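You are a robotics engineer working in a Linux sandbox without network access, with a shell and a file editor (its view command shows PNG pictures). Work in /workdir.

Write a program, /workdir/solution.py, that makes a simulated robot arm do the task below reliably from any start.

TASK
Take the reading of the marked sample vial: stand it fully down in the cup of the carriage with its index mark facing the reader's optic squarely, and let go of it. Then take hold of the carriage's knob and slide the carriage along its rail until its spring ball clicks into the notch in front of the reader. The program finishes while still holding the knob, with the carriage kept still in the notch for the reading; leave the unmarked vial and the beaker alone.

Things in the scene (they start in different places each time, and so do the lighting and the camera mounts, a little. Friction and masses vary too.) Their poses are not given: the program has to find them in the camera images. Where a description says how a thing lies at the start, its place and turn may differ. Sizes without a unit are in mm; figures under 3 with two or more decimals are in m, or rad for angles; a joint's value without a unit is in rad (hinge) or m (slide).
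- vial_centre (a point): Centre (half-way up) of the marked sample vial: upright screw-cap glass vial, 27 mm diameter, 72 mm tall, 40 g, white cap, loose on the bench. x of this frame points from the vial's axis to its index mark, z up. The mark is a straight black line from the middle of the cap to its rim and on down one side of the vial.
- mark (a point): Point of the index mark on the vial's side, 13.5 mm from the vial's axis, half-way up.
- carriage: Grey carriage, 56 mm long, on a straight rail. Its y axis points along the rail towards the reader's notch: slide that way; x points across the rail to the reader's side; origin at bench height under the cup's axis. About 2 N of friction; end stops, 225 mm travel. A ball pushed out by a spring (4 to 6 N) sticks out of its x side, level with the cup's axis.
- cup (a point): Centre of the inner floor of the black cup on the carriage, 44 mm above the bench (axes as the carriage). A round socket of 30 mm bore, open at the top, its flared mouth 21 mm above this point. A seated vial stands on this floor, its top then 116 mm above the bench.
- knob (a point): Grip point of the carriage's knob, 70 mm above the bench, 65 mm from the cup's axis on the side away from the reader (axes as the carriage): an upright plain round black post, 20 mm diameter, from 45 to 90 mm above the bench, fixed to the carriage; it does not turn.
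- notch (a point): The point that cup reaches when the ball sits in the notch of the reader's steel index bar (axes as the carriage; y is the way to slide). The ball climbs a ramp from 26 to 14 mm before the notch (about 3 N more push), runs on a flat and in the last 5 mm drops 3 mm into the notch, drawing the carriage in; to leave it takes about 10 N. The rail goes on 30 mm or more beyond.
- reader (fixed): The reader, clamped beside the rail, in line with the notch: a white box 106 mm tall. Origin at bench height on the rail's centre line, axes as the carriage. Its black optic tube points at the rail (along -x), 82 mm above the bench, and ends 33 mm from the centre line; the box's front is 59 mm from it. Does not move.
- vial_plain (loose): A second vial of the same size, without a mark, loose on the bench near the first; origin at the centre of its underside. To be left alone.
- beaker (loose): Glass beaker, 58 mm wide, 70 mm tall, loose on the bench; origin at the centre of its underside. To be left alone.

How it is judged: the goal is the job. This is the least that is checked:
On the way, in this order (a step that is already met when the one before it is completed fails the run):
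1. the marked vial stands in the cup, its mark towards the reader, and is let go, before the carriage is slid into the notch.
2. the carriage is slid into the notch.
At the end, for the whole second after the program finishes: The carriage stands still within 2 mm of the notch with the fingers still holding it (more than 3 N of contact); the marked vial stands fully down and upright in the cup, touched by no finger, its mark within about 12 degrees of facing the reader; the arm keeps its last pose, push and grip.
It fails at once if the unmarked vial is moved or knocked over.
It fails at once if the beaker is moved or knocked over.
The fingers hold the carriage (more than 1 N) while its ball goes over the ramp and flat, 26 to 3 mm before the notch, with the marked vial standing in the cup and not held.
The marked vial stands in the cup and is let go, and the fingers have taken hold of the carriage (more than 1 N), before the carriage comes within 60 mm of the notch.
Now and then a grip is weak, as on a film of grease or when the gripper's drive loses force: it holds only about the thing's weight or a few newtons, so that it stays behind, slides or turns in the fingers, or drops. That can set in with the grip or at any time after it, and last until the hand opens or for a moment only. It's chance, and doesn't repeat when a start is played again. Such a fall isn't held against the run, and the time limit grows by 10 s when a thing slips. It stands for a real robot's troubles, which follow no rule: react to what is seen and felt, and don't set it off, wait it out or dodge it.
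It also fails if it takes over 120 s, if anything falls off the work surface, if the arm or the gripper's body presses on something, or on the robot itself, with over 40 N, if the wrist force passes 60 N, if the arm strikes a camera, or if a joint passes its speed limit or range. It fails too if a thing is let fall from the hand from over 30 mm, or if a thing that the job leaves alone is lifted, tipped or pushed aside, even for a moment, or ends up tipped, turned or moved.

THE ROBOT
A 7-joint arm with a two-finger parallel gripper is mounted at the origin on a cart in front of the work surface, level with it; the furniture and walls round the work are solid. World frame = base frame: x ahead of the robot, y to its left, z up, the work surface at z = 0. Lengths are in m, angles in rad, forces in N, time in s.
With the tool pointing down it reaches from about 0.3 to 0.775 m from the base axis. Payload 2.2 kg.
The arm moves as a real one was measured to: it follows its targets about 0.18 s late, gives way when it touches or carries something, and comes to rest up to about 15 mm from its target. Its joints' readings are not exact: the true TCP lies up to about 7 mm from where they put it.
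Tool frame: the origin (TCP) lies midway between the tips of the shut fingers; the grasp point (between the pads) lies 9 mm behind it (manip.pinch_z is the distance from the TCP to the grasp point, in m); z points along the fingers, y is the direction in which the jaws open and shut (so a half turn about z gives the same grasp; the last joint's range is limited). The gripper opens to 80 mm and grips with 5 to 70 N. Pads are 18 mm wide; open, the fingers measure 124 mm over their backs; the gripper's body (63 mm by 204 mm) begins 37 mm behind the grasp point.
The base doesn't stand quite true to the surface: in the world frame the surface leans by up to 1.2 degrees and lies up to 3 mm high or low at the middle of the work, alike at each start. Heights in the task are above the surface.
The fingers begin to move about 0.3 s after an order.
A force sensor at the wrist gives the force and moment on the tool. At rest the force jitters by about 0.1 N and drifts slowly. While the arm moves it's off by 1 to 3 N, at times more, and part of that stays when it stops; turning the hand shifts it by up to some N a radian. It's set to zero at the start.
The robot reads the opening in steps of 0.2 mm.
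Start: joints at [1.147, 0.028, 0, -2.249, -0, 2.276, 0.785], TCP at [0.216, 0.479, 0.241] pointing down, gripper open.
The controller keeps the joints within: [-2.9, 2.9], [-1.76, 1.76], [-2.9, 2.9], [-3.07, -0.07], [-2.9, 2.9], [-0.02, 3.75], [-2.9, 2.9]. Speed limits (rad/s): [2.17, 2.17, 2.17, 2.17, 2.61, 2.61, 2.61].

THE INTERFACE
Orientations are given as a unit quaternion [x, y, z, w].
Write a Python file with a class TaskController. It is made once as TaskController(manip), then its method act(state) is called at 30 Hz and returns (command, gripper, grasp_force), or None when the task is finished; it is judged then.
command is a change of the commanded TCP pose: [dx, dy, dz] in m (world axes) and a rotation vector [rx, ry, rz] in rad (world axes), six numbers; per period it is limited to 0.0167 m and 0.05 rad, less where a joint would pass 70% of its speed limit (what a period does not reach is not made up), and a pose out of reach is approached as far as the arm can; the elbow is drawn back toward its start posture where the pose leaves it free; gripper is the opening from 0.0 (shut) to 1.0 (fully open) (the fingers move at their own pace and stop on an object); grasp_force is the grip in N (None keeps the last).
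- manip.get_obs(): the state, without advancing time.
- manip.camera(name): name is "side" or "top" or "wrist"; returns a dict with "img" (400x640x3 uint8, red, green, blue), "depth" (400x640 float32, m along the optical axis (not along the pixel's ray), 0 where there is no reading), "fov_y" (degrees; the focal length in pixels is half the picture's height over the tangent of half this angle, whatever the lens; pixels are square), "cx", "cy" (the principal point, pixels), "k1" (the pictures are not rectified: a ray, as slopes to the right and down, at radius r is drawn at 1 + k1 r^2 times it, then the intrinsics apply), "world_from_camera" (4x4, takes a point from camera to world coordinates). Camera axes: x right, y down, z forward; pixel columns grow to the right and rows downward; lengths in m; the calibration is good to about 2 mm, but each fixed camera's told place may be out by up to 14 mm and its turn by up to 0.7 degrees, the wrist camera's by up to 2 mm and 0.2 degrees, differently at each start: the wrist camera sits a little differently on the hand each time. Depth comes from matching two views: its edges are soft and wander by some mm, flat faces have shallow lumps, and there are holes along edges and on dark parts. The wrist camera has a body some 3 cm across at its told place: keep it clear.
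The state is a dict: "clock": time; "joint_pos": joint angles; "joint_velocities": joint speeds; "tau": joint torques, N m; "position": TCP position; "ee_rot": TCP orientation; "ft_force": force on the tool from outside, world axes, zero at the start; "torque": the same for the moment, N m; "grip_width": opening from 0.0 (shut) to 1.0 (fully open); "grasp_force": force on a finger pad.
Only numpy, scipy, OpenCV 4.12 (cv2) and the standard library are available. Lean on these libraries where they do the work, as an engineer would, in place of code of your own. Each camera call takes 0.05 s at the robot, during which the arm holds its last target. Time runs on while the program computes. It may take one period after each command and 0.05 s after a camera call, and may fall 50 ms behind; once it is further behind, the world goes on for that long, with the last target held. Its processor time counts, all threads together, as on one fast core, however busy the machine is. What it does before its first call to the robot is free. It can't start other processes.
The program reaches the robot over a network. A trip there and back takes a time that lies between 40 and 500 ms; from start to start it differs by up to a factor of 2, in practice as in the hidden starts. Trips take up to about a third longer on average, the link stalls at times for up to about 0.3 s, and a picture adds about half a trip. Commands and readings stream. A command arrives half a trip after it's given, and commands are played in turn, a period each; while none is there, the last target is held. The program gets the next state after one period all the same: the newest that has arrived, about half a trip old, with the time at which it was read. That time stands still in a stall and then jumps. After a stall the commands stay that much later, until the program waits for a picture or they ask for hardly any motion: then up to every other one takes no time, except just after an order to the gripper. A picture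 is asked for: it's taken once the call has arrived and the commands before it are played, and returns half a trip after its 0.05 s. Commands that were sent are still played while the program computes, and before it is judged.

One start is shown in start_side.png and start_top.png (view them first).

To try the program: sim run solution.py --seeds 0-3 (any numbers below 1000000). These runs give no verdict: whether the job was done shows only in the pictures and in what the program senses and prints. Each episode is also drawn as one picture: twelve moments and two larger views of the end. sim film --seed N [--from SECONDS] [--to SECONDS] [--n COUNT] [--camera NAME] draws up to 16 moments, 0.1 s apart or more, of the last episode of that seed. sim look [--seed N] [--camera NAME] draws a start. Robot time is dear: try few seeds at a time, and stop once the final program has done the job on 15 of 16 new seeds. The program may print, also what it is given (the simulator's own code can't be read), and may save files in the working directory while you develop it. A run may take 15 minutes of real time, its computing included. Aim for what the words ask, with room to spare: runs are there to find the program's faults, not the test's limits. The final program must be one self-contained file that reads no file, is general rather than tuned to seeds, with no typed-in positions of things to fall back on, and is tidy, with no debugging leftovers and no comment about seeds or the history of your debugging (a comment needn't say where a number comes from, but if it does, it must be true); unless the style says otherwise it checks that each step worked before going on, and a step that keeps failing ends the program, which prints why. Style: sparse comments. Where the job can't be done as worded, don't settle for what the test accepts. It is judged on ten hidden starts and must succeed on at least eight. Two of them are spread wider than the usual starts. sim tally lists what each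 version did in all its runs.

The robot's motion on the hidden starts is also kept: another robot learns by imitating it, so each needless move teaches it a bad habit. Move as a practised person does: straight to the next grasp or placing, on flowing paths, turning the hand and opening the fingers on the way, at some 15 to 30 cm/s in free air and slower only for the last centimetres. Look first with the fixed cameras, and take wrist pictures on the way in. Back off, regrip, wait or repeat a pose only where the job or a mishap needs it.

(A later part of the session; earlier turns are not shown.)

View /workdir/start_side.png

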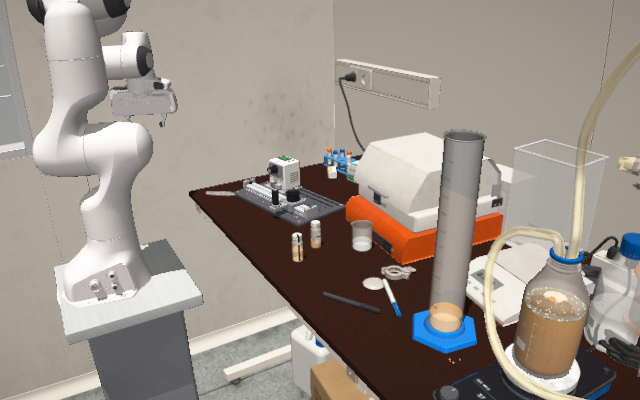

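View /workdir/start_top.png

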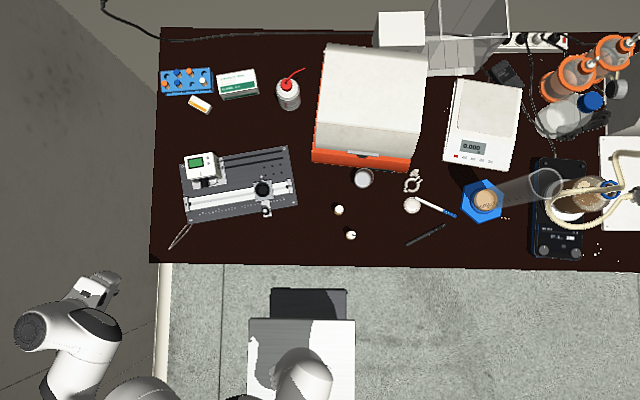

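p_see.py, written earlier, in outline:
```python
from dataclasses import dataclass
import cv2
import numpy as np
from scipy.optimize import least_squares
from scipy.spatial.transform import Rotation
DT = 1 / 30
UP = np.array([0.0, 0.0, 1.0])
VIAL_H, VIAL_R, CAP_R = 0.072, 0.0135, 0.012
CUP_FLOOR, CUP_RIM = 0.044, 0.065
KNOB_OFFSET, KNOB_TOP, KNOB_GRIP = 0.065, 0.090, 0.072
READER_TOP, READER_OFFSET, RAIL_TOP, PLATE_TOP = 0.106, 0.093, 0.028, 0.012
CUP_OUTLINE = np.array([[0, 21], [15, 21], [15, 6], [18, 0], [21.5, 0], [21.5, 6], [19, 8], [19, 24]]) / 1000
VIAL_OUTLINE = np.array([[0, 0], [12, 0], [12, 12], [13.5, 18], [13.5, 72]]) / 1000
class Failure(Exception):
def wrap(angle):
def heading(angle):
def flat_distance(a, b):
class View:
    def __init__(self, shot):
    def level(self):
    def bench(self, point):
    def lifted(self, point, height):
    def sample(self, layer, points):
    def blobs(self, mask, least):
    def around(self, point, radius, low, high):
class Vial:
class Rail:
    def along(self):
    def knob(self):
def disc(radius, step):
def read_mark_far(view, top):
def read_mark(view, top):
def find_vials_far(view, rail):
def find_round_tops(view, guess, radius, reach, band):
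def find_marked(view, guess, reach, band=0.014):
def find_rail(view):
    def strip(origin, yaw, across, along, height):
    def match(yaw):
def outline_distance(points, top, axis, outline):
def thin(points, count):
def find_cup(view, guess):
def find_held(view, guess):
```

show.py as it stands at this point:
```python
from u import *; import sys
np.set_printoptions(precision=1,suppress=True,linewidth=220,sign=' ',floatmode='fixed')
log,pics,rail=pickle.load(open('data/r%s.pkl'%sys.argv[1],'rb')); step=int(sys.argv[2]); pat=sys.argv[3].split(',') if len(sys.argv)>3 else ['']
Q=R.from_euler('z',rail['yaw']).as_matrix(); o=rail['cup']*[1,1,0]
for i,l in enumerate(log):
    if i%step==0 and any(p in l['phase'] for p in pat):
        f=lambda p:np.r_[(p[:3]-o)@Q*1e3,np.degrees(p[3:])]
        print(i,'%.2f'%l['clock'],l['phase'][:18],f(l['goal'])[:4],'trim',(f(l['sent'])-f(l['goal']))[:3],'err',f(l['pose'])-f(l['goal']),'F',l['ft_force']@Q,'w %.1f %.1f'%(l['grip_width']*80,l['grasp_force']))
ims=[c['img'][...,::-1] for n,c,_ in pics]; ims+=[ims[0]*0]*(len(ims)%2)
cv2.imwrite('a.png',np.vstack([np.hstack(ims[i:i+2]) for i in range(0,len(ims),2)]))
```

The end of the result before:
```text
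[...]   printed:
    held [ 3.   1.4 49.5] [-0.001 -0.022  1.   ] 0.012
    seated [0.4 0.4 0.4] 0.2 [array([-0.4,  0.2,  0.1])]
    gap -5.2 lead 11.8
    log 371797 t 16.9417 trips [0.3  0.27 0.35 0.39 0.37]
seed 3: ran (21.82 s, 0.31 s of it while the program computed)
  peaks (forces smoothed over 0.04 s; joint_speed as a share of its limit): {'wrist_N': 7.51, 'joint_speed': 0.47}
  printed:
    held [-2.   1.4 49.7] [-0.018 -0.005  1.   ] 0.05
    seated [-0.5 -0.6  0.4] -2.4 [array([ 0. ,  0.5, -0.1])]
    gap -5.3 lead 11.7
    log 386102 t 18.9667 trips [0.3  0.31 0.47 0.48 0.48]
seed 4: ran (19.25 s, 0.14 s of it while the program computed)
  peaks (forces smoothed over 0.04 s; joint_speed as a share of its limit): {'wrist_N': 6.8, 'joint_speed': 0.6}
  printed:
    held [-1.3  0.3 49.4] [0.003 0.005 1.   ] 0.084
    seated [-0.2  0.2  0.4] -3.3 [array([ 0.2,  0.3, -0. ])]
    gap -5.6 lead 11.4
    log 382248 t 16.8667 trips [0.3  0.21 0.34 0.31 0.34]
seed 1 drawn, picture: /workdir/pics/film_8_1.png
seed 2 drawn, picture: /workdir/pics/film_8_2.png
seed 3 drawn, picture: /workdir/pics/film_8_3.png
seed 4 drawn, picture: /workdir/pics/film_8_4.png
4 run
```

```bash
cd /workdir; cat > t4.py <<'E'
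from p_see import *
import pickle,sys
rows=[]
for k in sys.argv[1:]:
    log,pics,rail=pickle.load(open('data/r%s.pkl'%k,'rb')); r=Rail(**rail)
    v0=View(pics[0][1]).level(); r0=find_rail(v0); v1=View(pics[-1][1]); v1.plane=v0.plane
    def rect(v,o,z,res=.00025):
        a=np.arange(.12,-.03,-res); b=np.arange(.05,-.05,-res)
        P=v.lifted(o+a[:,None,None]*heading(r0.yaw)+b[:,None]*heading(r0.yaw+np.pi/2),z)
        im=cv2.cvtColor(np.nan_to_num(v.sample(v.grey,P)).astype(np.uint8),cv2.COLOR_GRAY2BGR); im[::4,200]=(0,0,255); return im
    rows.append(rect(v1,r0.cup+r0.travel*r0.along,.114))
    w=View(pics[-2][1]); w0=View(pics[-3][1])
    tops=find_round_tops(w,log[-1]['position']*[1,1,0]+.065*heading(r.yaw)+[0,0,.117],CAP_R,.03,.01)
    k0=find_round_tops(w0,r.knob,.009,.03,.01); k1=find_round_tops(w,log[-1]['position']*[1,1,0]+[0,0,.091],.009,.03,.01)
    g=[l for l in log if l['phase'].startswith('slide/move')][0]
    print(k,'travel',r.travel,'tcp',(log[-1]['position']-g['position'])@r.along,'cap',[(t-r.cup)@r.along for t in tops],'knob',[(t-k0[0])@r.along for t in k1], 'grip off',(g['position']-k0[0])@r.along)
    # far end stop in the last wrist picture and in the first top picture
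    for v,o in ((w,r.cup),(v0,r0.cup)):
        b=np.arange(r.travel-.02,r.travel+.09,.0002); P=o+np.array([-.001,0,.001])[:,None,None]*heading(r.yaw)+b[:,None]*r.along; P[...,2]=o[2]-CUP_RIM+.028
        for side in (-.01,.01):
            gr=v.sample(v.grey,P+side*heading(r.yaw)).mean(0); print('  ',np.nan_to_num(gr[200::10]).astype(int))
cv2.imwrite('b.png',np.hstack(rows))
E
python t4.py 378432 371797 386102 382248; python show.py 378432 3 insert,withdraw
```

View /workdir/b.png

View /workdir/a.png

```text
378432 travel 0.13958351015887768 tcp 0.14418412081047458 cap [np.float64(0.14823436750038554)] knob [] grip off 0.00014637862605428032
   [235 236 237 237 206 229 236 238 238 237 238 237 237 237 236 236 236 235
 235 234 235 234 235 234 207 208 208 208 208 208 207 207 208 207 206]
   [237 237  77  75  73  73  72  72 208 236 235 236 236 236 236 235 235 235
 233 234 234 233 216 202 207 207 206 205 205 204 205 204 204 203 203]
   [236 236 237 236 236 235 234 233 233 234 234 234 233 233 232 232 233 233
 233 233 232 232 231 232 232 232 233 232 232 232 232 232 233 233 233]
   [234 235 235 235 235 235 234 234 234 234 234 234 233 232 232 232 233 233
 233 232 232 231 231 230 230 231 231 231 230 229 229 230 230 230 230]
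371797 travel 0.16687763268343625 tcp 0.17327599452378184 cap [np.float64(0.17443969743055907)] knob [] grip off -0.001155149401366605
   [236 236 236 236 237 237 239 239 240 240 240 239 240 240 240 240 241 241
 241 240 241 241 232 240 241 241 241 241 241 242 242 242 242 115 115]
   [234 235  41  43  45  46  48  50 237 237 238 238 237 238 238 238 238 239
 238 239 228 231 233 233 234 234 234 234 234 235 235 235 152 111 112]
   [250 251 251 251 251 251 251 251 251 251 251 251 251 251 251 251 252 252
 251 251 251 251 251 251 251 251 252 253 254 255 255 212 128 103 104]
   [248 248 248 249 249 249 249 249 249 249 249 248 248 248 249 249 250 250
 250 250 250 250 249 249 249 250 250 251 253 254 254 211 126  97  98]
386102 travel 0.13342693278984408 tcp 0.14045526385960141 cap [np.float64(0.1398670207724096)] knob [] grip off -0.0017254360980346994
   [117  58  56  53  52  50  48 240 239 239 239 238 238 238 238 237 236 236
 236 236 235 203 218 218 218 219 218 218 219 219 219 219 219 219 219]
   [ 37  58  57  54  52  51 212 236 236 237 237 235 235 235 235 235 232 203
 209 215 214 214 215 215 215 215 215 214 214 215 214 214 214 213 214]
   [246 246 247 247 247 247 248 248 248 248 247 247 247 247 247 247 247 247
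 246 247 247 247 247 247 247 247 247 248 248 247 248 248 248 247 247]
   [246 246 246 247 247 247 247 247 246 247 247 246 245 245 245 245 245 245
 245 245 245 245 245 245 246 246 246 246 246 246 246 246 246 245 246]
382248 travel 0.12478570471725803 tcp 0.13139939184214727 cap [np.float64(0.13273379314949355)] knob [] grip off -0.0010616187171505066
   [236 158  46  47  45  44  44  41 223 236 236 236 236 236 236 236 236 236
 236 236 235 235 236 201 237 237 237 237 237 237 236 236 236 236 236]
   [158 158  39  38  36  35  34  31 235 235 235 235 235 235 235 234 235 235
 233 209 235 236 235 235 235 235 235 235 235 235 235 235 234 234 234]
   [251 251 251 251 251 251 251 251 251 250 250 250 251 250 251 251 251 251
 251 251 250 250 250 251 251 251 251 251 251 251 251 251 250 250 251]
   [251 251 251 251 251 251 251 250 250 251 251 251 251 251 251 251 250 250
 250 250 250 251 251 251 251 250 250 250 250 250 250 250 251 251 251]
237 9.67 insert/move [   1.5    0.9  145.4   40.6] trim [ 4.2 -2.7  0.0] err [ 0.3 -0.1  1.6 -0.5 -0.0 -0.1] F [-1.4 -0.2 -0.2] w 26.2 24.9
240 9.77 insert/move [ -0.3  -1.2 142.1  40.5] trim [ 4.2 -2.6  0.0] err [ 2.1  2.0  4.8 -0.3 -0.1 -0.3] F [-1.6 -0.1  0.1] w 26.2 24.9
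243 9.86 insert/move [ -0.7  -1.6 136.0  40.4] trim [ 4.3 -2.5  0.0] err [ 2.5  2.4 11.0 -0.2 -0.1 -0.3] F [-1.8 -0.1 -0.0] w 26.2 24.9
246 9.88 insert/move [ -0.7  -1.6 129.2  40.4] trim [ 4.3 -2.4  0.0] err [ 2.5  2.4 17.8 -0.2 -0.1 -0.3] F [-1.7 -0.1 -0.1] w 26.2 24.9
249 10.05 insert/move [ -0.7  -1.6 124.4  40.4] trim [ 4.3 -2.3  0.0] err [ 2.5  2.3 22.5 -0.2 -0.1 -0.3] F [-1.6  0.0  0.1] w 26.2 24.9
252 10.13 insert/move [ -0.7  -1.6 120.4  40.4] trim [ 4.3 -2.2  0.0] err [ 2.4  1.6 26.3 -0.1 -0.0 -0.4] F [-1.6 -0.2  0.2] w 26.2 24.9
255 10.27 insert/move [ -0.7  -1.6 116.0  40.4] trim [ 4.2 -2.2  0.0] err [ 1.7 -0.8 28.6 -0.1  0.2 -0.3] F [-1.3 -0.7  0.3] w 26.2 24.9
258 10.34 insert/move [ -0.7  -1.6 111.5  40.4] trim [ 4.1 -2.0  0.0] err [ 0.8 -1.9 30.5 -0.1  0.5 -0.2] F [-1.1 -0.9  0.2] w 26.2 24.9
261 10.44 insert/move [ -0.7  -1.6 107.0  40.4] trim [ 4.2 -1.7  0.0] err [-0.6 -2.4 30.4 -0.1  0.9 -0.0] F [-1.5 -0.3  0.4] w 26.2 24.9
264 10.57 insert/move [ -0.7  -1.6 102.5  40.4] trim [ 4.5 -1.3  0.0] err [-1.2 -2.1 28.7 -0.0  1.0  0.1] F [-1.6 -0.2 -0.9] w 26.2 24.9
267 10.66 insert/move [-0.7 -1.6 98.0 40.4] trim [ 4.8 -1.1  0.0] err [-1.2 -1.8 28.8  0.0  1.1  0.1] F [-1.7 -0.4 -0.2] w 26.2 24.9
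270 10.72 insert/move [-0.7 -1.6 94.2 40.4] trim [ 4.9 -0.9  0.0] err [-1.2 -1.7 29.7  0.0  1.1  0.2] F [-1.5 -0.5 -0.5] w 26.2 24.9
273 10.86 insert/move [-0.7 -1.6 93.1 40.4] trim [ 5.0 -0.8  0.0] err [-1.0 -1.7 24.9  0.1  1.1  0.1] F [-1.4  0.3  0.0] w 26.2 24.9
276 10.94 insert/wait [-0.7 -1.6 93.1 40.4] trim [ 5.0 -0.7  0.0] err [-0.7 -1.7 21.3  0.2  1.0  0.1] F [-1.4  0.1 -0.0] w 26.2 24.9
279 11.04 insert/wait [-0.7 -1.6 93.1 40.4] trim [ 5.0 -0.5  0.0] err [-0.0 -1.4 17.3  0.2  0.9  0.0] F [-1.5 -0.3  0.1] w 26.2 24.9
282 11.15 insert/release/wai [-0.7 -1.6 93.1 40.4] trim [ 4.9 -0.5  0.0] err [ 0.4 -1.1 12.6  0.2  0.7 -0.0] F [-1.4 -0.6 -0.5] w 26.2 24.9
285 11.26 insert/release/wai [-0.7 -1.6 93.1 40.4] trim [ 4.9 -0.5  0.0] err [ 0.7 -1.0  7.6  0.3  0.6 -0.1] F [-1.3 -0.3 -0.3] w 26.2 24.9
288 11.37 insert/release/wai [-0.7 -1.6 93.1 40.4] trim [ 4.9 -0.5  0.0] err [ 1.1 -1.1  3.8  0.3  0.6 -0.2] F [-3.9  0.5 11.0] w 26.2 24.9
291 11.46 insert/release/wai [-0.7 -1.6 93.1 40.4] trim [ 4.9 -0.5  0.0] err [ 1.5 -0.7  4.0  0.4  0.5 -0.3] F [-3.3 -0.3  4.6] w 26.2 24.9
294 11.56 insert/release/wai [-0.7 -1.6 93.1 40.4] trim [ 4.9 -0.5  0.0] err [ 1.7 -0.6  4.0  0.4  0.5 -0.4] F [-3.9 -0.1  5.8] w 26.2 24.9
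297 11.65 insert/release/wai [-0.7 -1.6 93.1 40.4] trim [ 4.9 -0.5  0.0] err [ 1.7 -0.6  4.0  0.5  0.5 -0.4] F [-3.9 -0.1  5.7] w 26.2 24.9
300 11.76 insert/release/wai [-0.7 -1.6 93.1 40.4] trim [ 4.9 -0.5  0.0] err [ 1.7 -0.6  4.0  0.5  0.5 -0.4] F [-3.9 -0.1  5.7] w 26.2 24.9
303 11.87 insert/release/wai [-0.7 -1.6 93.1 40.4] trim [ 4.9 -0.5  0.0] err [ 1.7 -0.6  4.0  0.5  0.5 -0.4] F [-2.1 -0.0  2.3] w 27.2 0.9
306 11.93 withdraw/move [-0.7 -1.6 93.3 40.1] trim [ 4.4 -0.3  0.0] err [ 2.0 -0.7  3.6  0.8  0.5 -0.5] F [-1.4 -0.4  0.0] w 31.0 0.0
309 12.03 withdraw/move [-0.7 -1.6 94.4 38.1] trim [ 4.1 -0.1  0.0] err [ 2.1 -1.2  2.2  2.9  0.4 -0.5] F [-1.2 -0.7 -0.0] w 40.3 0.0
312 12.14 withdraw/move [-2.1 -1.6 96.7 33.7] trim [ 3.8  0.2  0.0] err [ 3.6 -1.7 -0.3  7.3  0.4 -0.5] F [-1.5 -0.5  0.1] w 50.2 0.0
315 12.27 withdraw/move [ -7.5  -1.4 100.1  27.3] trim [ 3.5  0.4  0.0] err [ 9.0 -1.9 -3.7 13.7  0.4 -0.5] F [-1.5 -0.5  0.0] w 51.9 0.0
318 12.37 withdraw/move [-17.7  -1.1 103.7  20.3] trim [ 3.3  0.6  0.0] err [19.2 -2.1 -7.5 20.6  0.4 -0.5] F [-1.6 -0.5  0.1] w 51.9 0.0
321 12.47 withdraw/move [-30.9  -0.8 106.7  14.7] trim [ 3.1  0.7  0.0] err [ 32.5  -2.3 -10.4  26.0   0.4  -0.5] F [-1.6 -0.2  0.6] w 51.9 0.0
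324 12.57 withdraw/move [-43.5  -0.4 108.4  11.4] trim [ 3.0  0.8  0.0] err [ 45.2  -2.7 -12.2  28.8   0.3  -0.3] F [-1.6  0.0  0.7] w 51.9 0.0
327 12.67 withdraw/move [-52.3  -0.1 109.0  10.3] trim [ 3.0  0.9  0.0] err [ 54.0  -3.7 -13.0  28.0   0.1   0.0] F [-1.6 -0.2  1.0] w 51.9 0.0
330 12.76 withdraw/move [-56.4  -0.0 109.0  10.3] trim [ 3.0  1.1  0.0] err [ 57.9  -4.5 -13.2  24.3   0.1   0.2] F [-2.8 -0.4  0.8] w 51.9 0.0
333 12.84 withdraw/move [-57.0   0.0 109.0  10.3] trim [ 3.0  1.1  0.0] err [ 57.6  -4.6 -12.9  19.7   0.1   0.3] F [-1.2 -0.1  0.2] w 51.9 0.0
```

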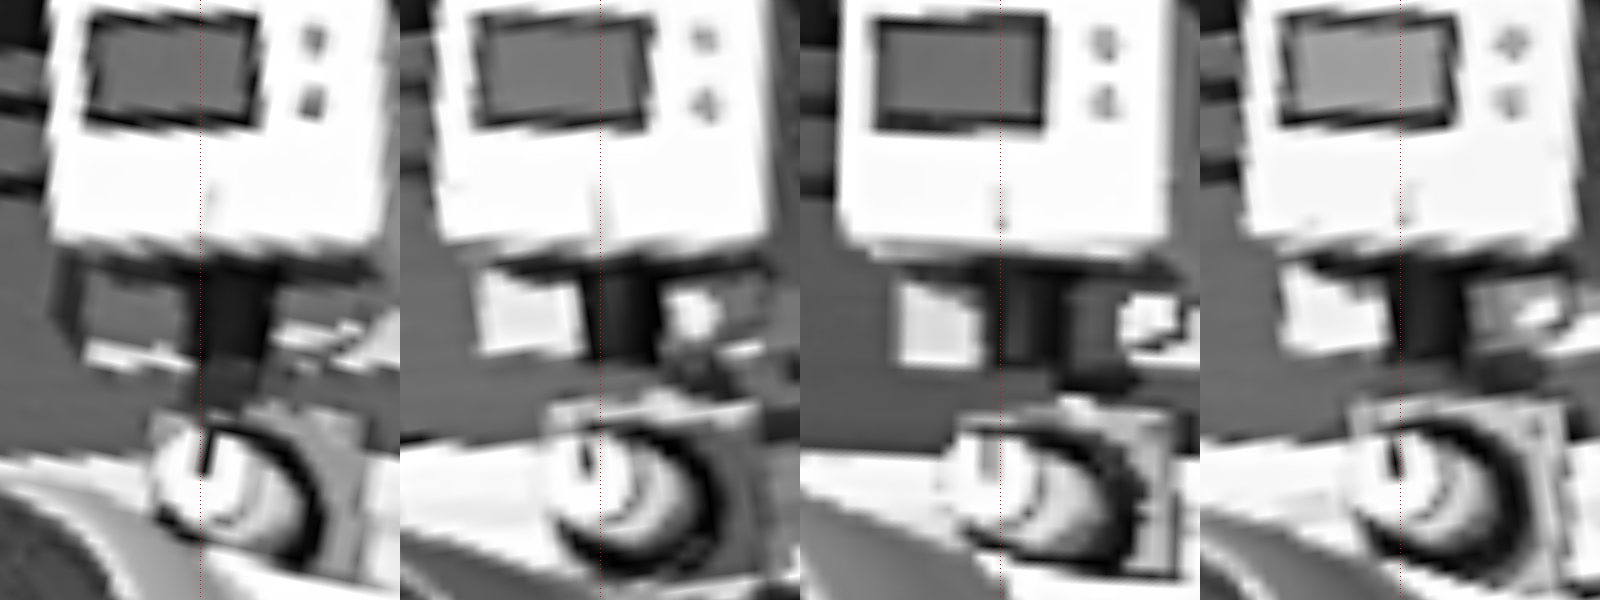

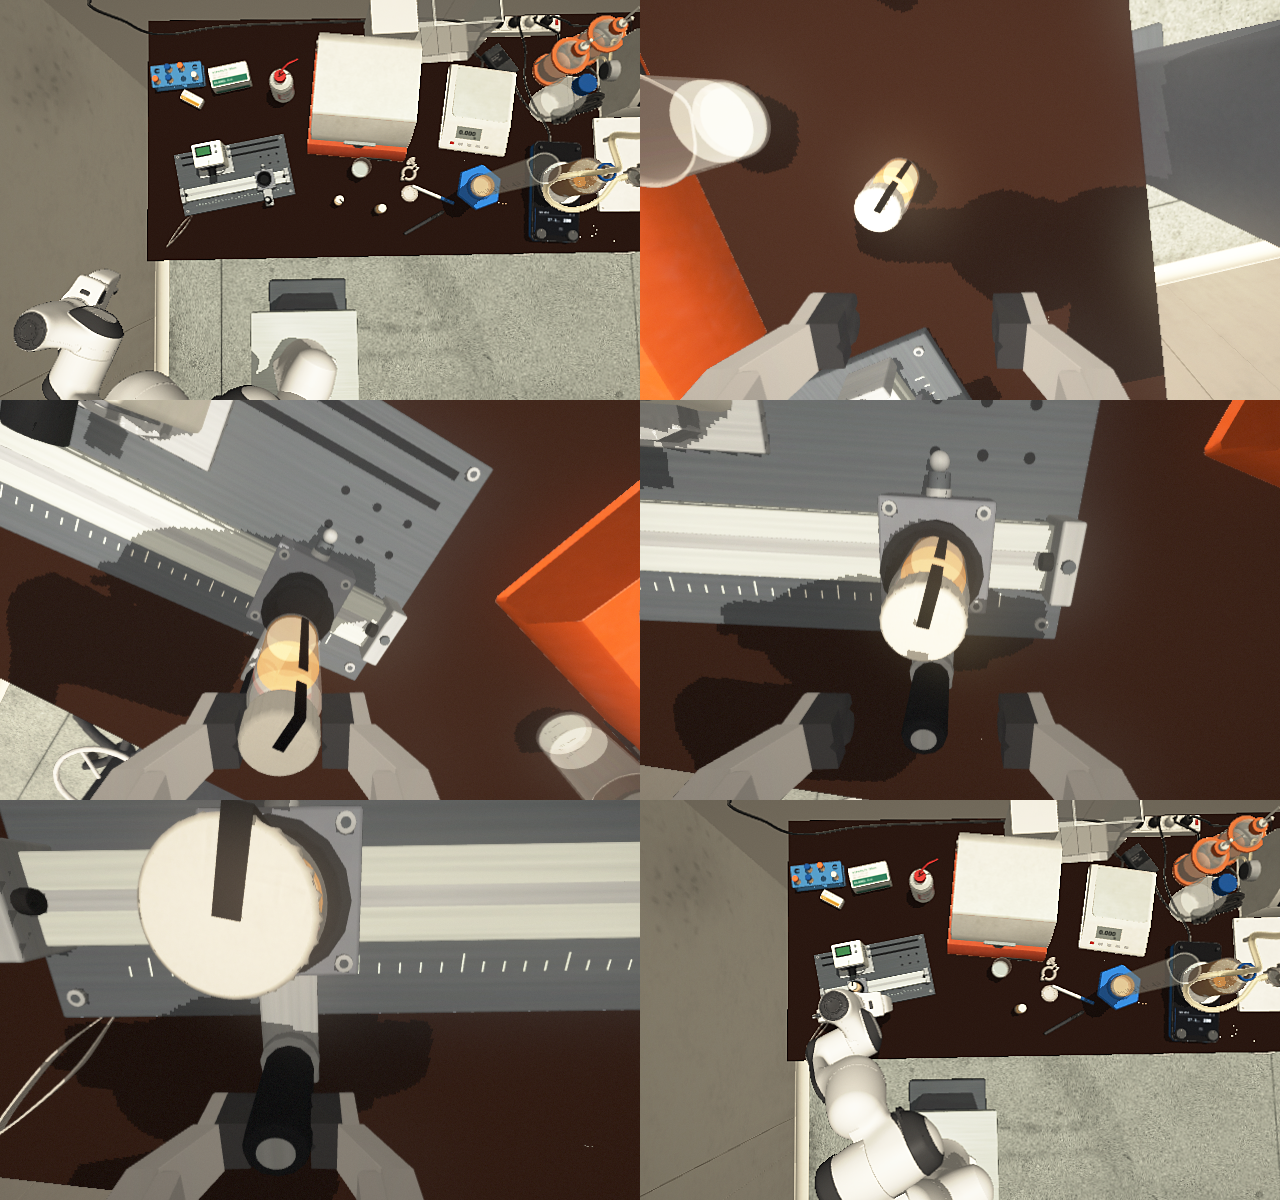

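```bash
cd /workdir; cat > t5.py <<'E'
exec(open('solution.py').read())
import pickle,sys
rows=[]
for k in sys.argv[1:]:
    log,pics,rail=pickle.load(open('data/r%s.pkl'%k,'rb')); r=Rail(**rail); row=[]
    for j,(n,c,i) in enumerate(pics[1:5]):
        v=View(c); hand=v.pose@TOOL_IN_CAM; hy=np.arctan2(hand[1,0],hand[0,0])
        if j==0: vial=find_marked(v,hand[:3,3]-.05*UP,.1)
        elif j==1: vial=find_held(v,hand[:3,3]+.024*UP)[0]
        else: vial=find_marked(v,r.cup+SEATED_TOP+(j==3)*(r.travel+.006)*r.along,.03)
        if vial is None: row.append(np.zeros((400,400,3),np.uint8)); continue
        gy=[l for l in log if l['phase'].startswith('carry')][0]['pose'][3]
        print(k,j,'mark-rail %.1f mark-hand %.1f'%(np.degrees(wrap(vial.mark-r.yaw)),np.degrees(wrap(vial.mark-(gy if j==0 else hy)))))
        a=np.linspace(.02,-.02,400); P=vial.top+a[:,None,None]*heading(vial.mark)+a[:,None]*heading(vial.mark+np.pi/2)
        im=cv2.cvtColor(np.nan_to_num(v.sample(v.grey,P)).astype(np.uint8),cv2.COLOR_GRAY2BGR); im[::4,200]=(0,0,255); cv2.circle(im,(200,200),120,(0,255,0)); row.append(im)
    rows.append(np.hstack(row))
cv2.imwrite('b.png',np.vstack(rows))
E
python t5.py 378432 386102 382248
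```

View /workdir/b.png

```text
378432 0 mark-rail -148.9 mark-hand -30.6
378432 1 mark-rail -3.0 mark-hand -30.2
378432 2 mark-rail -12.0 mark-hand -15.5
378432 3 mark-rail 145.7 mark-hand 146.1
386102 0 mark-rail 72.0 mark-hand -20.7
386102 1 mark-rail 2.9 mark-hand -20.9
386102 2 mark-rail -2.4 mark-hand -3.5
386102 3 mark-rail 177.7 mark-hand 177.8
382248 0 mark-rail 150.3 mark-hand 3.7
382248 1 mark-rail 4.9 mark-hand 4.0
382248 2 mark-rail -3.3 mark-hand -2.5
382248 3 mark-rail 81.8 mark-hand 81.6
```

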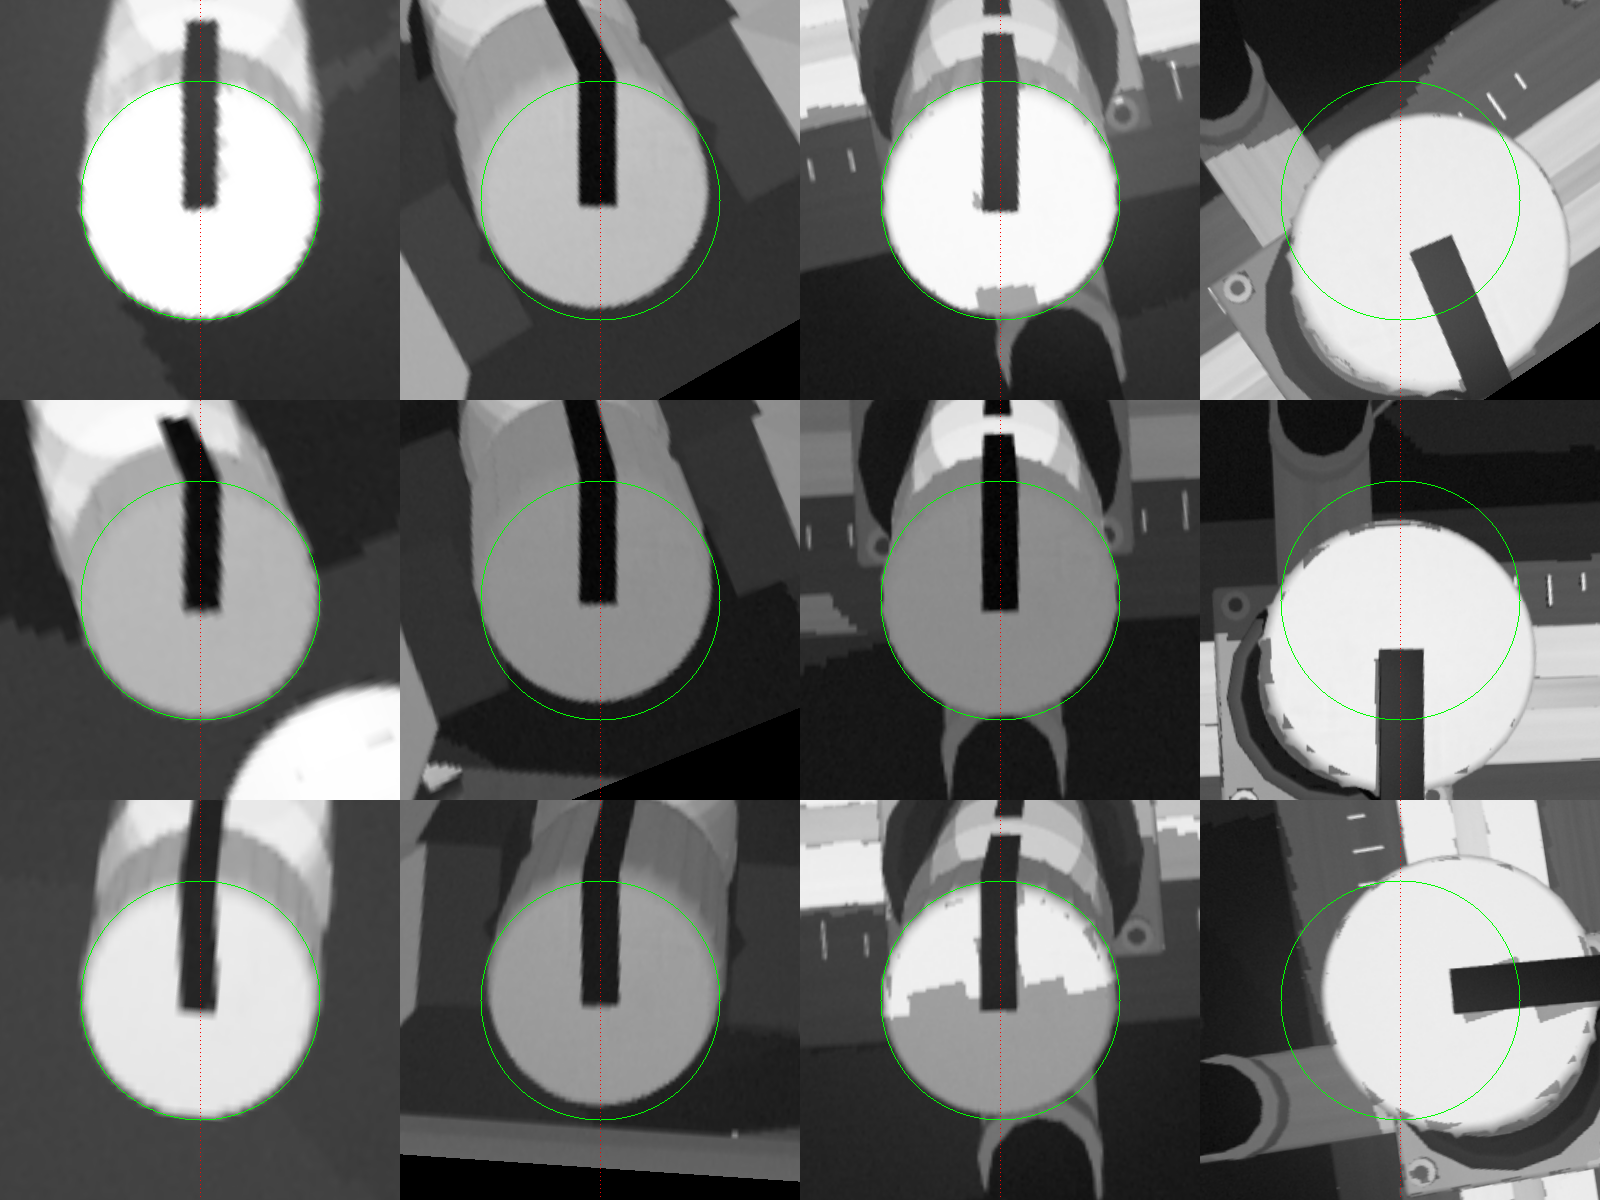

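```bash
cd /workdir; sim film --seed 1 --from 11.1 --to 13.6 --n 16 --camera wrist
```

```text
picture: /workdir/pics/part_0_1.png
```

View /workdir/pics/part_0_1.png

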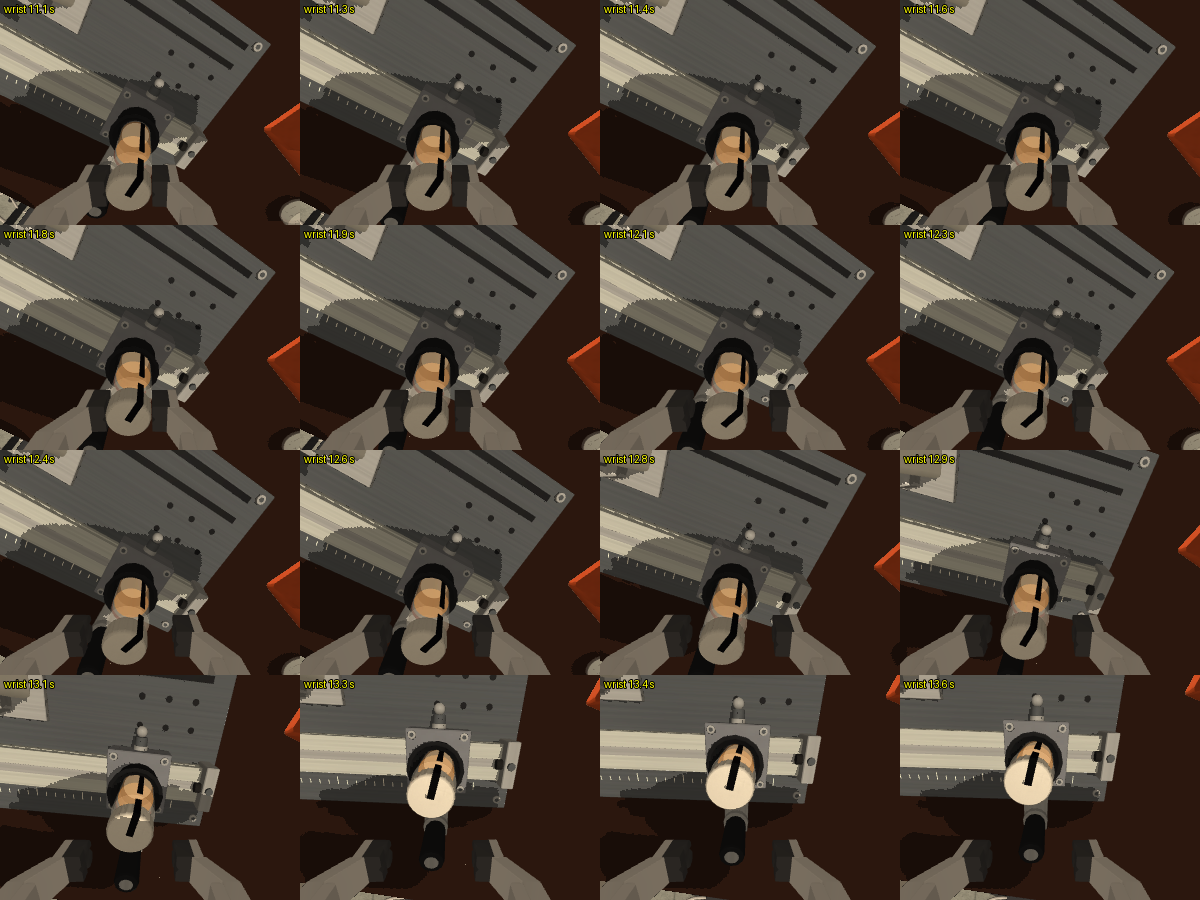

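```bash
cd /workdir; cat > t6.py <<'E'
exec(open('solution.py').read())
import pickle,sys
np.set_printoptions(precision=1,suppress=True,linewidth=200)
for k in sys.argv[1:]:
    log,pics,rail=pickle.load(open('data/r%s.pkl'%k,'rb')); r=Rail(**rail)
    v=View(pics[1][1]).level(); n=np.r_[-v.plane[:2],1]
    g=[l for l in log if l['phase'].startswith('carry')][0]
    v=View(pics[2][1]); hand=v.pose@TOOL_IN_CAM; vial,ax=find_held(v,hand[:3,3]+.024*UP)
    print(k,'n',n[:2]*1e3,'exp',(attitude(g['pose']).inv().apply(n))[:2]*1e3,'meas',(hand[:3,:3].T@ax)[:2]*1e3,'grasp err',(g['pose']-g['goal'])[:3]*1e3, 'clear',)
    L=[l for l in log if l['phase'].startswith('insert')]; seat=L[-1]['goal'][2]+.004
    for h in (.022,.012): 
        l=[l for l in L if l['pose'][2]<seat+h][0]; print('    err at',h,(l['pose']-l['goal'])[:2]*1e3,end='')
    print('  end',(L[-3]['pose']-L[-3]['goal'])[:3]*1e3, np.degrees(L[-3]['pose']-L[-3]['goal'])[3:])
    l=[l for l in log if l['phase'].startswith('slide/move')][0]; print('    knob',(l['pose']-l['goal'])[:3]*1e3,(log[-1]['pose']-log[-1]['goal'])[:3]*1e3)
    print('   ',[(p,round([l for l in log if l['phase'].startswith(p)][0]['clock'],1)) for p in ('pick','carry','insert','withdraw','reach','slide/move')])
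E
python t6.py 378432 371797 386102 382248;  python show.py 371797 3 slide
```

```text
378432 n [-12.2  -4.7] exp [10.2 26.3] meas [ 6.  26.7] grasp err [-0.9  3.3  1.2] clear
    err at 0.022 [-0.7 -1.8]    err at 0.012 [ 0.4 -1.3]  end [ 1.8 -0.3  4. ] [ 0.5  0.5 -0.4]
    knob [-5.  -0.8  1.1] [ -2.8 -10.6   3.5]
    [('pick', 4.1), ('carry', 6.0), ('insert', 9.6), ('withdraw', 11.9), ('reach', 13.5), ('slide/move', 15.2)]
371797 n [-6.8 -0.8] exp [-16.6  14.4] meas [-16.5   5.3] grasp err [-0.1  3.9  1.1] clear
    err at 0.022 [ 2.6 -1. ]    err at 0.012 [ 1.5 -0.8]  end [ 1.6 -0.7  3.8] [ 0.   0.  -0.1]
    knob [-6.  -0.2  1.4] [ -8.4 -14.1   4.5]
    [('pick', 4.4), ('carry', 6.2), ('insert', 8.7), ('withdraw', 11.0), ('reach', 12.6), ('slide/move', 14.1)]
386102 n [-1.7  2.9] exp [ 15.1 -15.4] meas [  7.1 -18. ] grasp err [-1.2  0.3  1.4] clear
    err at 0.022 [-2.5 -3.1]    err at 0.012 [-1.1 -2.1]  end [ 0.2 -1.2  4.6] [-0.1  0.5 -0. ]
    knob [-4.  -1.9  1.5] [ -3.2 -12.9   4.1]
    [('pick', 4.9), ('carry', 6.7), ('insert', 10.2), ('withdraw', 12.7), ('reach', 14.4), ('slide/move', 16.1)]
382248 n [-9.  -1.5] exp [ 11.2 -12.5] meas [ 7.7 -4.9] grasp err [-0.2  0.9  1. ] clear
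    err at 0.022 [-3.2  0.1]    err at 0.012 [-0.5  0.3]  end [0.8 0.3 4.1] [-0.1  0.2  0. ]
    knob [-4.6 -0.3  1.1] [ -7.5 -11.7   3.5]
    [('pick', 3.9), ('carry', 5.8), ('insert', 9.3), ('withdraw', 11.5), ('reach', 12.9), ('slide/move', 14.4)]
330 13.40 slide/await_grip/w [-65.4   0.2  64.8  -9.5] trim [-5.2 -3.6  0.0] err [ 2.6  0.5 30.8 -0.3 -0.3 -0.2] F [-1.4 -1.5  0.4] w 51.9 0.0
333 13.48 slide/await_grip/w [-65.4   0.2  64.8  -9.5] trim [-5.2 -3.6  0.0] err [-0.8 -0.2 25.6 -0.1 -0.4 -0.1] F [-1.7 -1.2  0.6] w 51.9 0.0
336 13.65 slide/await_grip/w [-65.4   0.2  64.8  -9.5] trim [-5.2 -3.6  0.0] err [-4.4 -0.4 12.8  0.0 -0.3  0.1] F [-0.9 -1.1  0.2] w 51.9 0.0
339 13.76 slide/await_grip/w [-65.4   0.2  64.8  -9.5] trim [-5.2 -3.6  0.0] err [-5.3 -0.5  6.3 -0.0 -0.3  0.2] F [-1.2 -1.5 -0.8] w 51.9 0.0
342 13.86 slide/await_grip/w [-65.4   0.2  64.8  -9.5] trim [-5.2 -3.6  0.0] err [-5.9 -1.0  2.7 -0.0 -0.2  0.2] F [-1.2 -1.6 -0.6] w 45.1 0.0
345 13.97 slide/await_grip/w [-65.4   0.2  64.8  -9.5] trim [-5.2 -3.6  0.0] err [-6.0 -1.4  1.4 -0.0 -0.2  0.2] F [-1.4 -1.1 -0.1] w 34.7 0.0
348 14.04 slide/await_grip/w [-65.4   0.2  64.8  -9.5] trim [-5.2 -3.6  0.0] err [-5.9 -1.6  1.4 -0.0 -0.2  0.2] F [-1.5 -1.1 -0.3] w 27.4 0.0
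351 14.12 slide/move [-65.4   0.2  64.8  -9.5] trim [-5.2 -3.6  0.0] err [-5.8 -1.2  1.4  0.1 -0.2  0.3] F [ 1.0 -0.3 -5.2] w 19.4 33.1
354 14.28 slide/move [-65.4   1.7  64.8  -9.5] trim [-5.2 -3.6  0.0] err [-5.8 -2.8  1.4  0.1 -0.2  0.3] F [-1.9 -0.6  0.1] w 19.4 35.0
357 14.37 slide/move [-65.4   7.6  64.8  -9.5] trim [-5.2 -3.6  0.0] err [-5.8 -8.6  1.4  0.1 -0.2  0.3] F [-1.9 -0.3  0.1] w 19.4 35.0
360 14.45 slide/move [-65.4  18.6  64.8  -9.5] trim [-5.2 -3.6  0.0] err [ -5.8 -19.6   1.4   0.1  -0.2   0.3] F [-1.9 -0.4  0.3] w 19.4 35.0
363 14.55 slide/move [-65.4  33.5  64.8  -9.5] trim [-5.2 -3.6  0.0] err [ -5.8 -34.5   1.4   0.1  -0.2   0.2] F [-2.2 -0.4  0.7] w 19.4 35.0
366 14.67 slide/move [-65.4  49.5  64.8  -9.5] trim [-5.2 -3.6  0.0] err [ -5.8 -50.5   1.4   0.1  -0.2   0.2] F [-2.1 -0.3  1.7] w 19.4 35.0
369 14.78 slide/move [-65.4  65.5  64.8  -9.5] trim [-5.2 -3.6  0.0] err [ -5.8 -66.5   1.3   0.1  -0.3   0.2] F [-2.1 -2.1  2.2] w 19.4 35.0
372 14.80 slide/move [-65.4  81.5  64.8  -9.5] trim [-5.2 -3.6  0.0] err [ -5.9 -82.4   1.3   0.1  -0.3   0.2] F [-2.0 -2.8  2.2] w 19.4 35.0
375 14.88 slide/move [-65.4  97.5  64.8  -9.5] trim [-5.2 -3.6  0.0] err [ -5.9 -97.9   1.4   0.2  -0.3   0.2] F [ 1.0 -3.4 -1.8] w 19.4 35.0
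378 15.07 slide/move [-65.4 113.5  64.8  -9.5] trim [-5.2 -3.6  0.0] err [  -5.9 -102.5    1.6    0.9   -0.6    0.3] F [ 0.9 -4.7 -2.0] w 19.4 35.0
381 15.15 slide/move [-65.4 129.2  64.8  -9.5] trim [-5.2 -3.6  0.0] err [  -5.9 -108.6    1.7    0.9   -0.7    0.3] F [ 0.7 -3.9 -1.6] w 19.4 35.0
384 15.22 slide/move [-65.4 143.2  64.8  -9.5] trim [-5.2 -3.6  0.0] err [  -5.9 -112.3    1.9    0.9   -0.9    0.5] F [ 0.9 -3.1 -2.2] w 19.4 34.9
387 15.32 slide/move [-65.4 153.8  64.8  -9.5] trim [-5.2 -3.6  0.0] err [  -5.9 -105.1    2.2    0.9   -1.1    0.6] F [ 0.5 -3.3 -0.5] w 19.4 34.9
390 15.47 slide/move [-65.4 160.2  64.8  -9.5] trim [-5.2 -3.6  0.0] err [ -5.9 -87.2   2.6   0.9  -1.2   0.7] F [ 0.2 -4.1 -0.0] w 19.4 35.0
393 15.57 slide/move [-65.4 164.3  64.8  -9.5] trim [-5.2 -3.6  0.0] err [ -5.9 -76.9   2.9   0.8  -1.1   0.8] F [ 0.4 -3.3 -0.2] w 19.4 35.0
396 15.64 slide/move [-65.4 168.3  64.8  -9.5] trim [-5.2 -3.6  0.0] err [ -5.9 -69.2   3.1   0.8  -1.1   0.8] F [ 0.9 -3.7 -0.1] w 19.4 35.0
399 15.72 slide/move [-65.4 172.3  64.8  -9.5] trim [-5.2 -3.6  0.0] err [ -5.9 -60.4   3.3   0.8  -1.0   0.8] F [ 1.2 -3.2 -0.1] w 19.4 35.0
402 15.82 slide/move [-65.4 176.3  64.8  -9.5] trim [-5.2 -3.6  0.0] err [ -5.9 -50.1   3.6   0.8  -1.0   0.9] F [ 0.6 -2.8  0.5] w 19.4 35.0
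405 15.97 slide/move [-65.4 180.3  64.8  -9.5] trim [-5.2 -3.6  0.0] err [ -5.9 -37.8   3.9   0.8  -1.0   0.9] F [ 0.9 -2.9  0.8] w 19.4 35.0
408 16.07 slide/move [-65.4 184.2  64.8  -9.5] trim [-5.2 -3.6  0.0] err [ -6.0 -35.1   4.0   0.8  -0.9   0.9] F [ 0.2 -5.1  2.6] w 19.4 35.0
411 16.18 slide/move [-65.4 186.8  64.8  -9.5] trim [-5.2 -3.6  0.0] err [ -6.0 -35.5   4.1   0.6  -0.7   0.8] F [-0.6 -6.4  2.0] w 19.4 35.0
414 16.27 slide/move [-65.4 187.6  64.8  -9.5] trim [-5.2 -3.6  0.0] err [ -6.0 -35.3   4.1   0.6  -0.6   0.7] F [-0.3 -7.2  1.6] w 19.4 34.9
417 16.36 slide/settle [-65.4 187.6  64.8  -9.5] trim [-5.2 -3.6  0.0] err [ -6.0 -33.4   4.2   0.6  -0.6   0.7] F [-0.4 -7.3  1.9] w 19.4 34.9
420 16.47 slide/settle [-65.4 187.6  64.8  -9.5] trim [-5.2 -3.6  0.0] err [ -6.0 -29.9   4.2   0.6  -0.5   0.7] F [-0.3 -6.3  1.0] w 19.4 34.9
423 16.57 slide/settle [-65.4 187.6  64.8  -9.5] trim [-5.2 -3.6  0.0] err [ -6.0 -24.3   4.3   0.7  -0.7   0.8] F [-0.1 -5.0  1.4] w 19.4 35.0
426 16.67 slide/settle [-65.4 187.6  64.8  -9.5] trim [-5.2 -3.6  0.0] err [ -5.9 -18.4   4.4   0.7  -0.8   0.8] F [-0.0 -1.9 -0.4] w 19.4 35.0
429 16.77 slide/settle [-65.4 187.6  64.8  -9.5] trim [-5.2 -3.6  0.0] err [ -5.9 -15.3   4.5   0.7  -0.7   0.8] F [-1.1 -5.7  2.3] w 19.4 35.0
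432 16.79 slide/settle [-65.4 187.6  64.8  -9.5] trim [-5.2 -3.6  0.0] err [ -5.9 -15.3   4.5   0.7  -0.7   0.7] F [-0.8 -5.5  1.5] w 19.4 34.9
```

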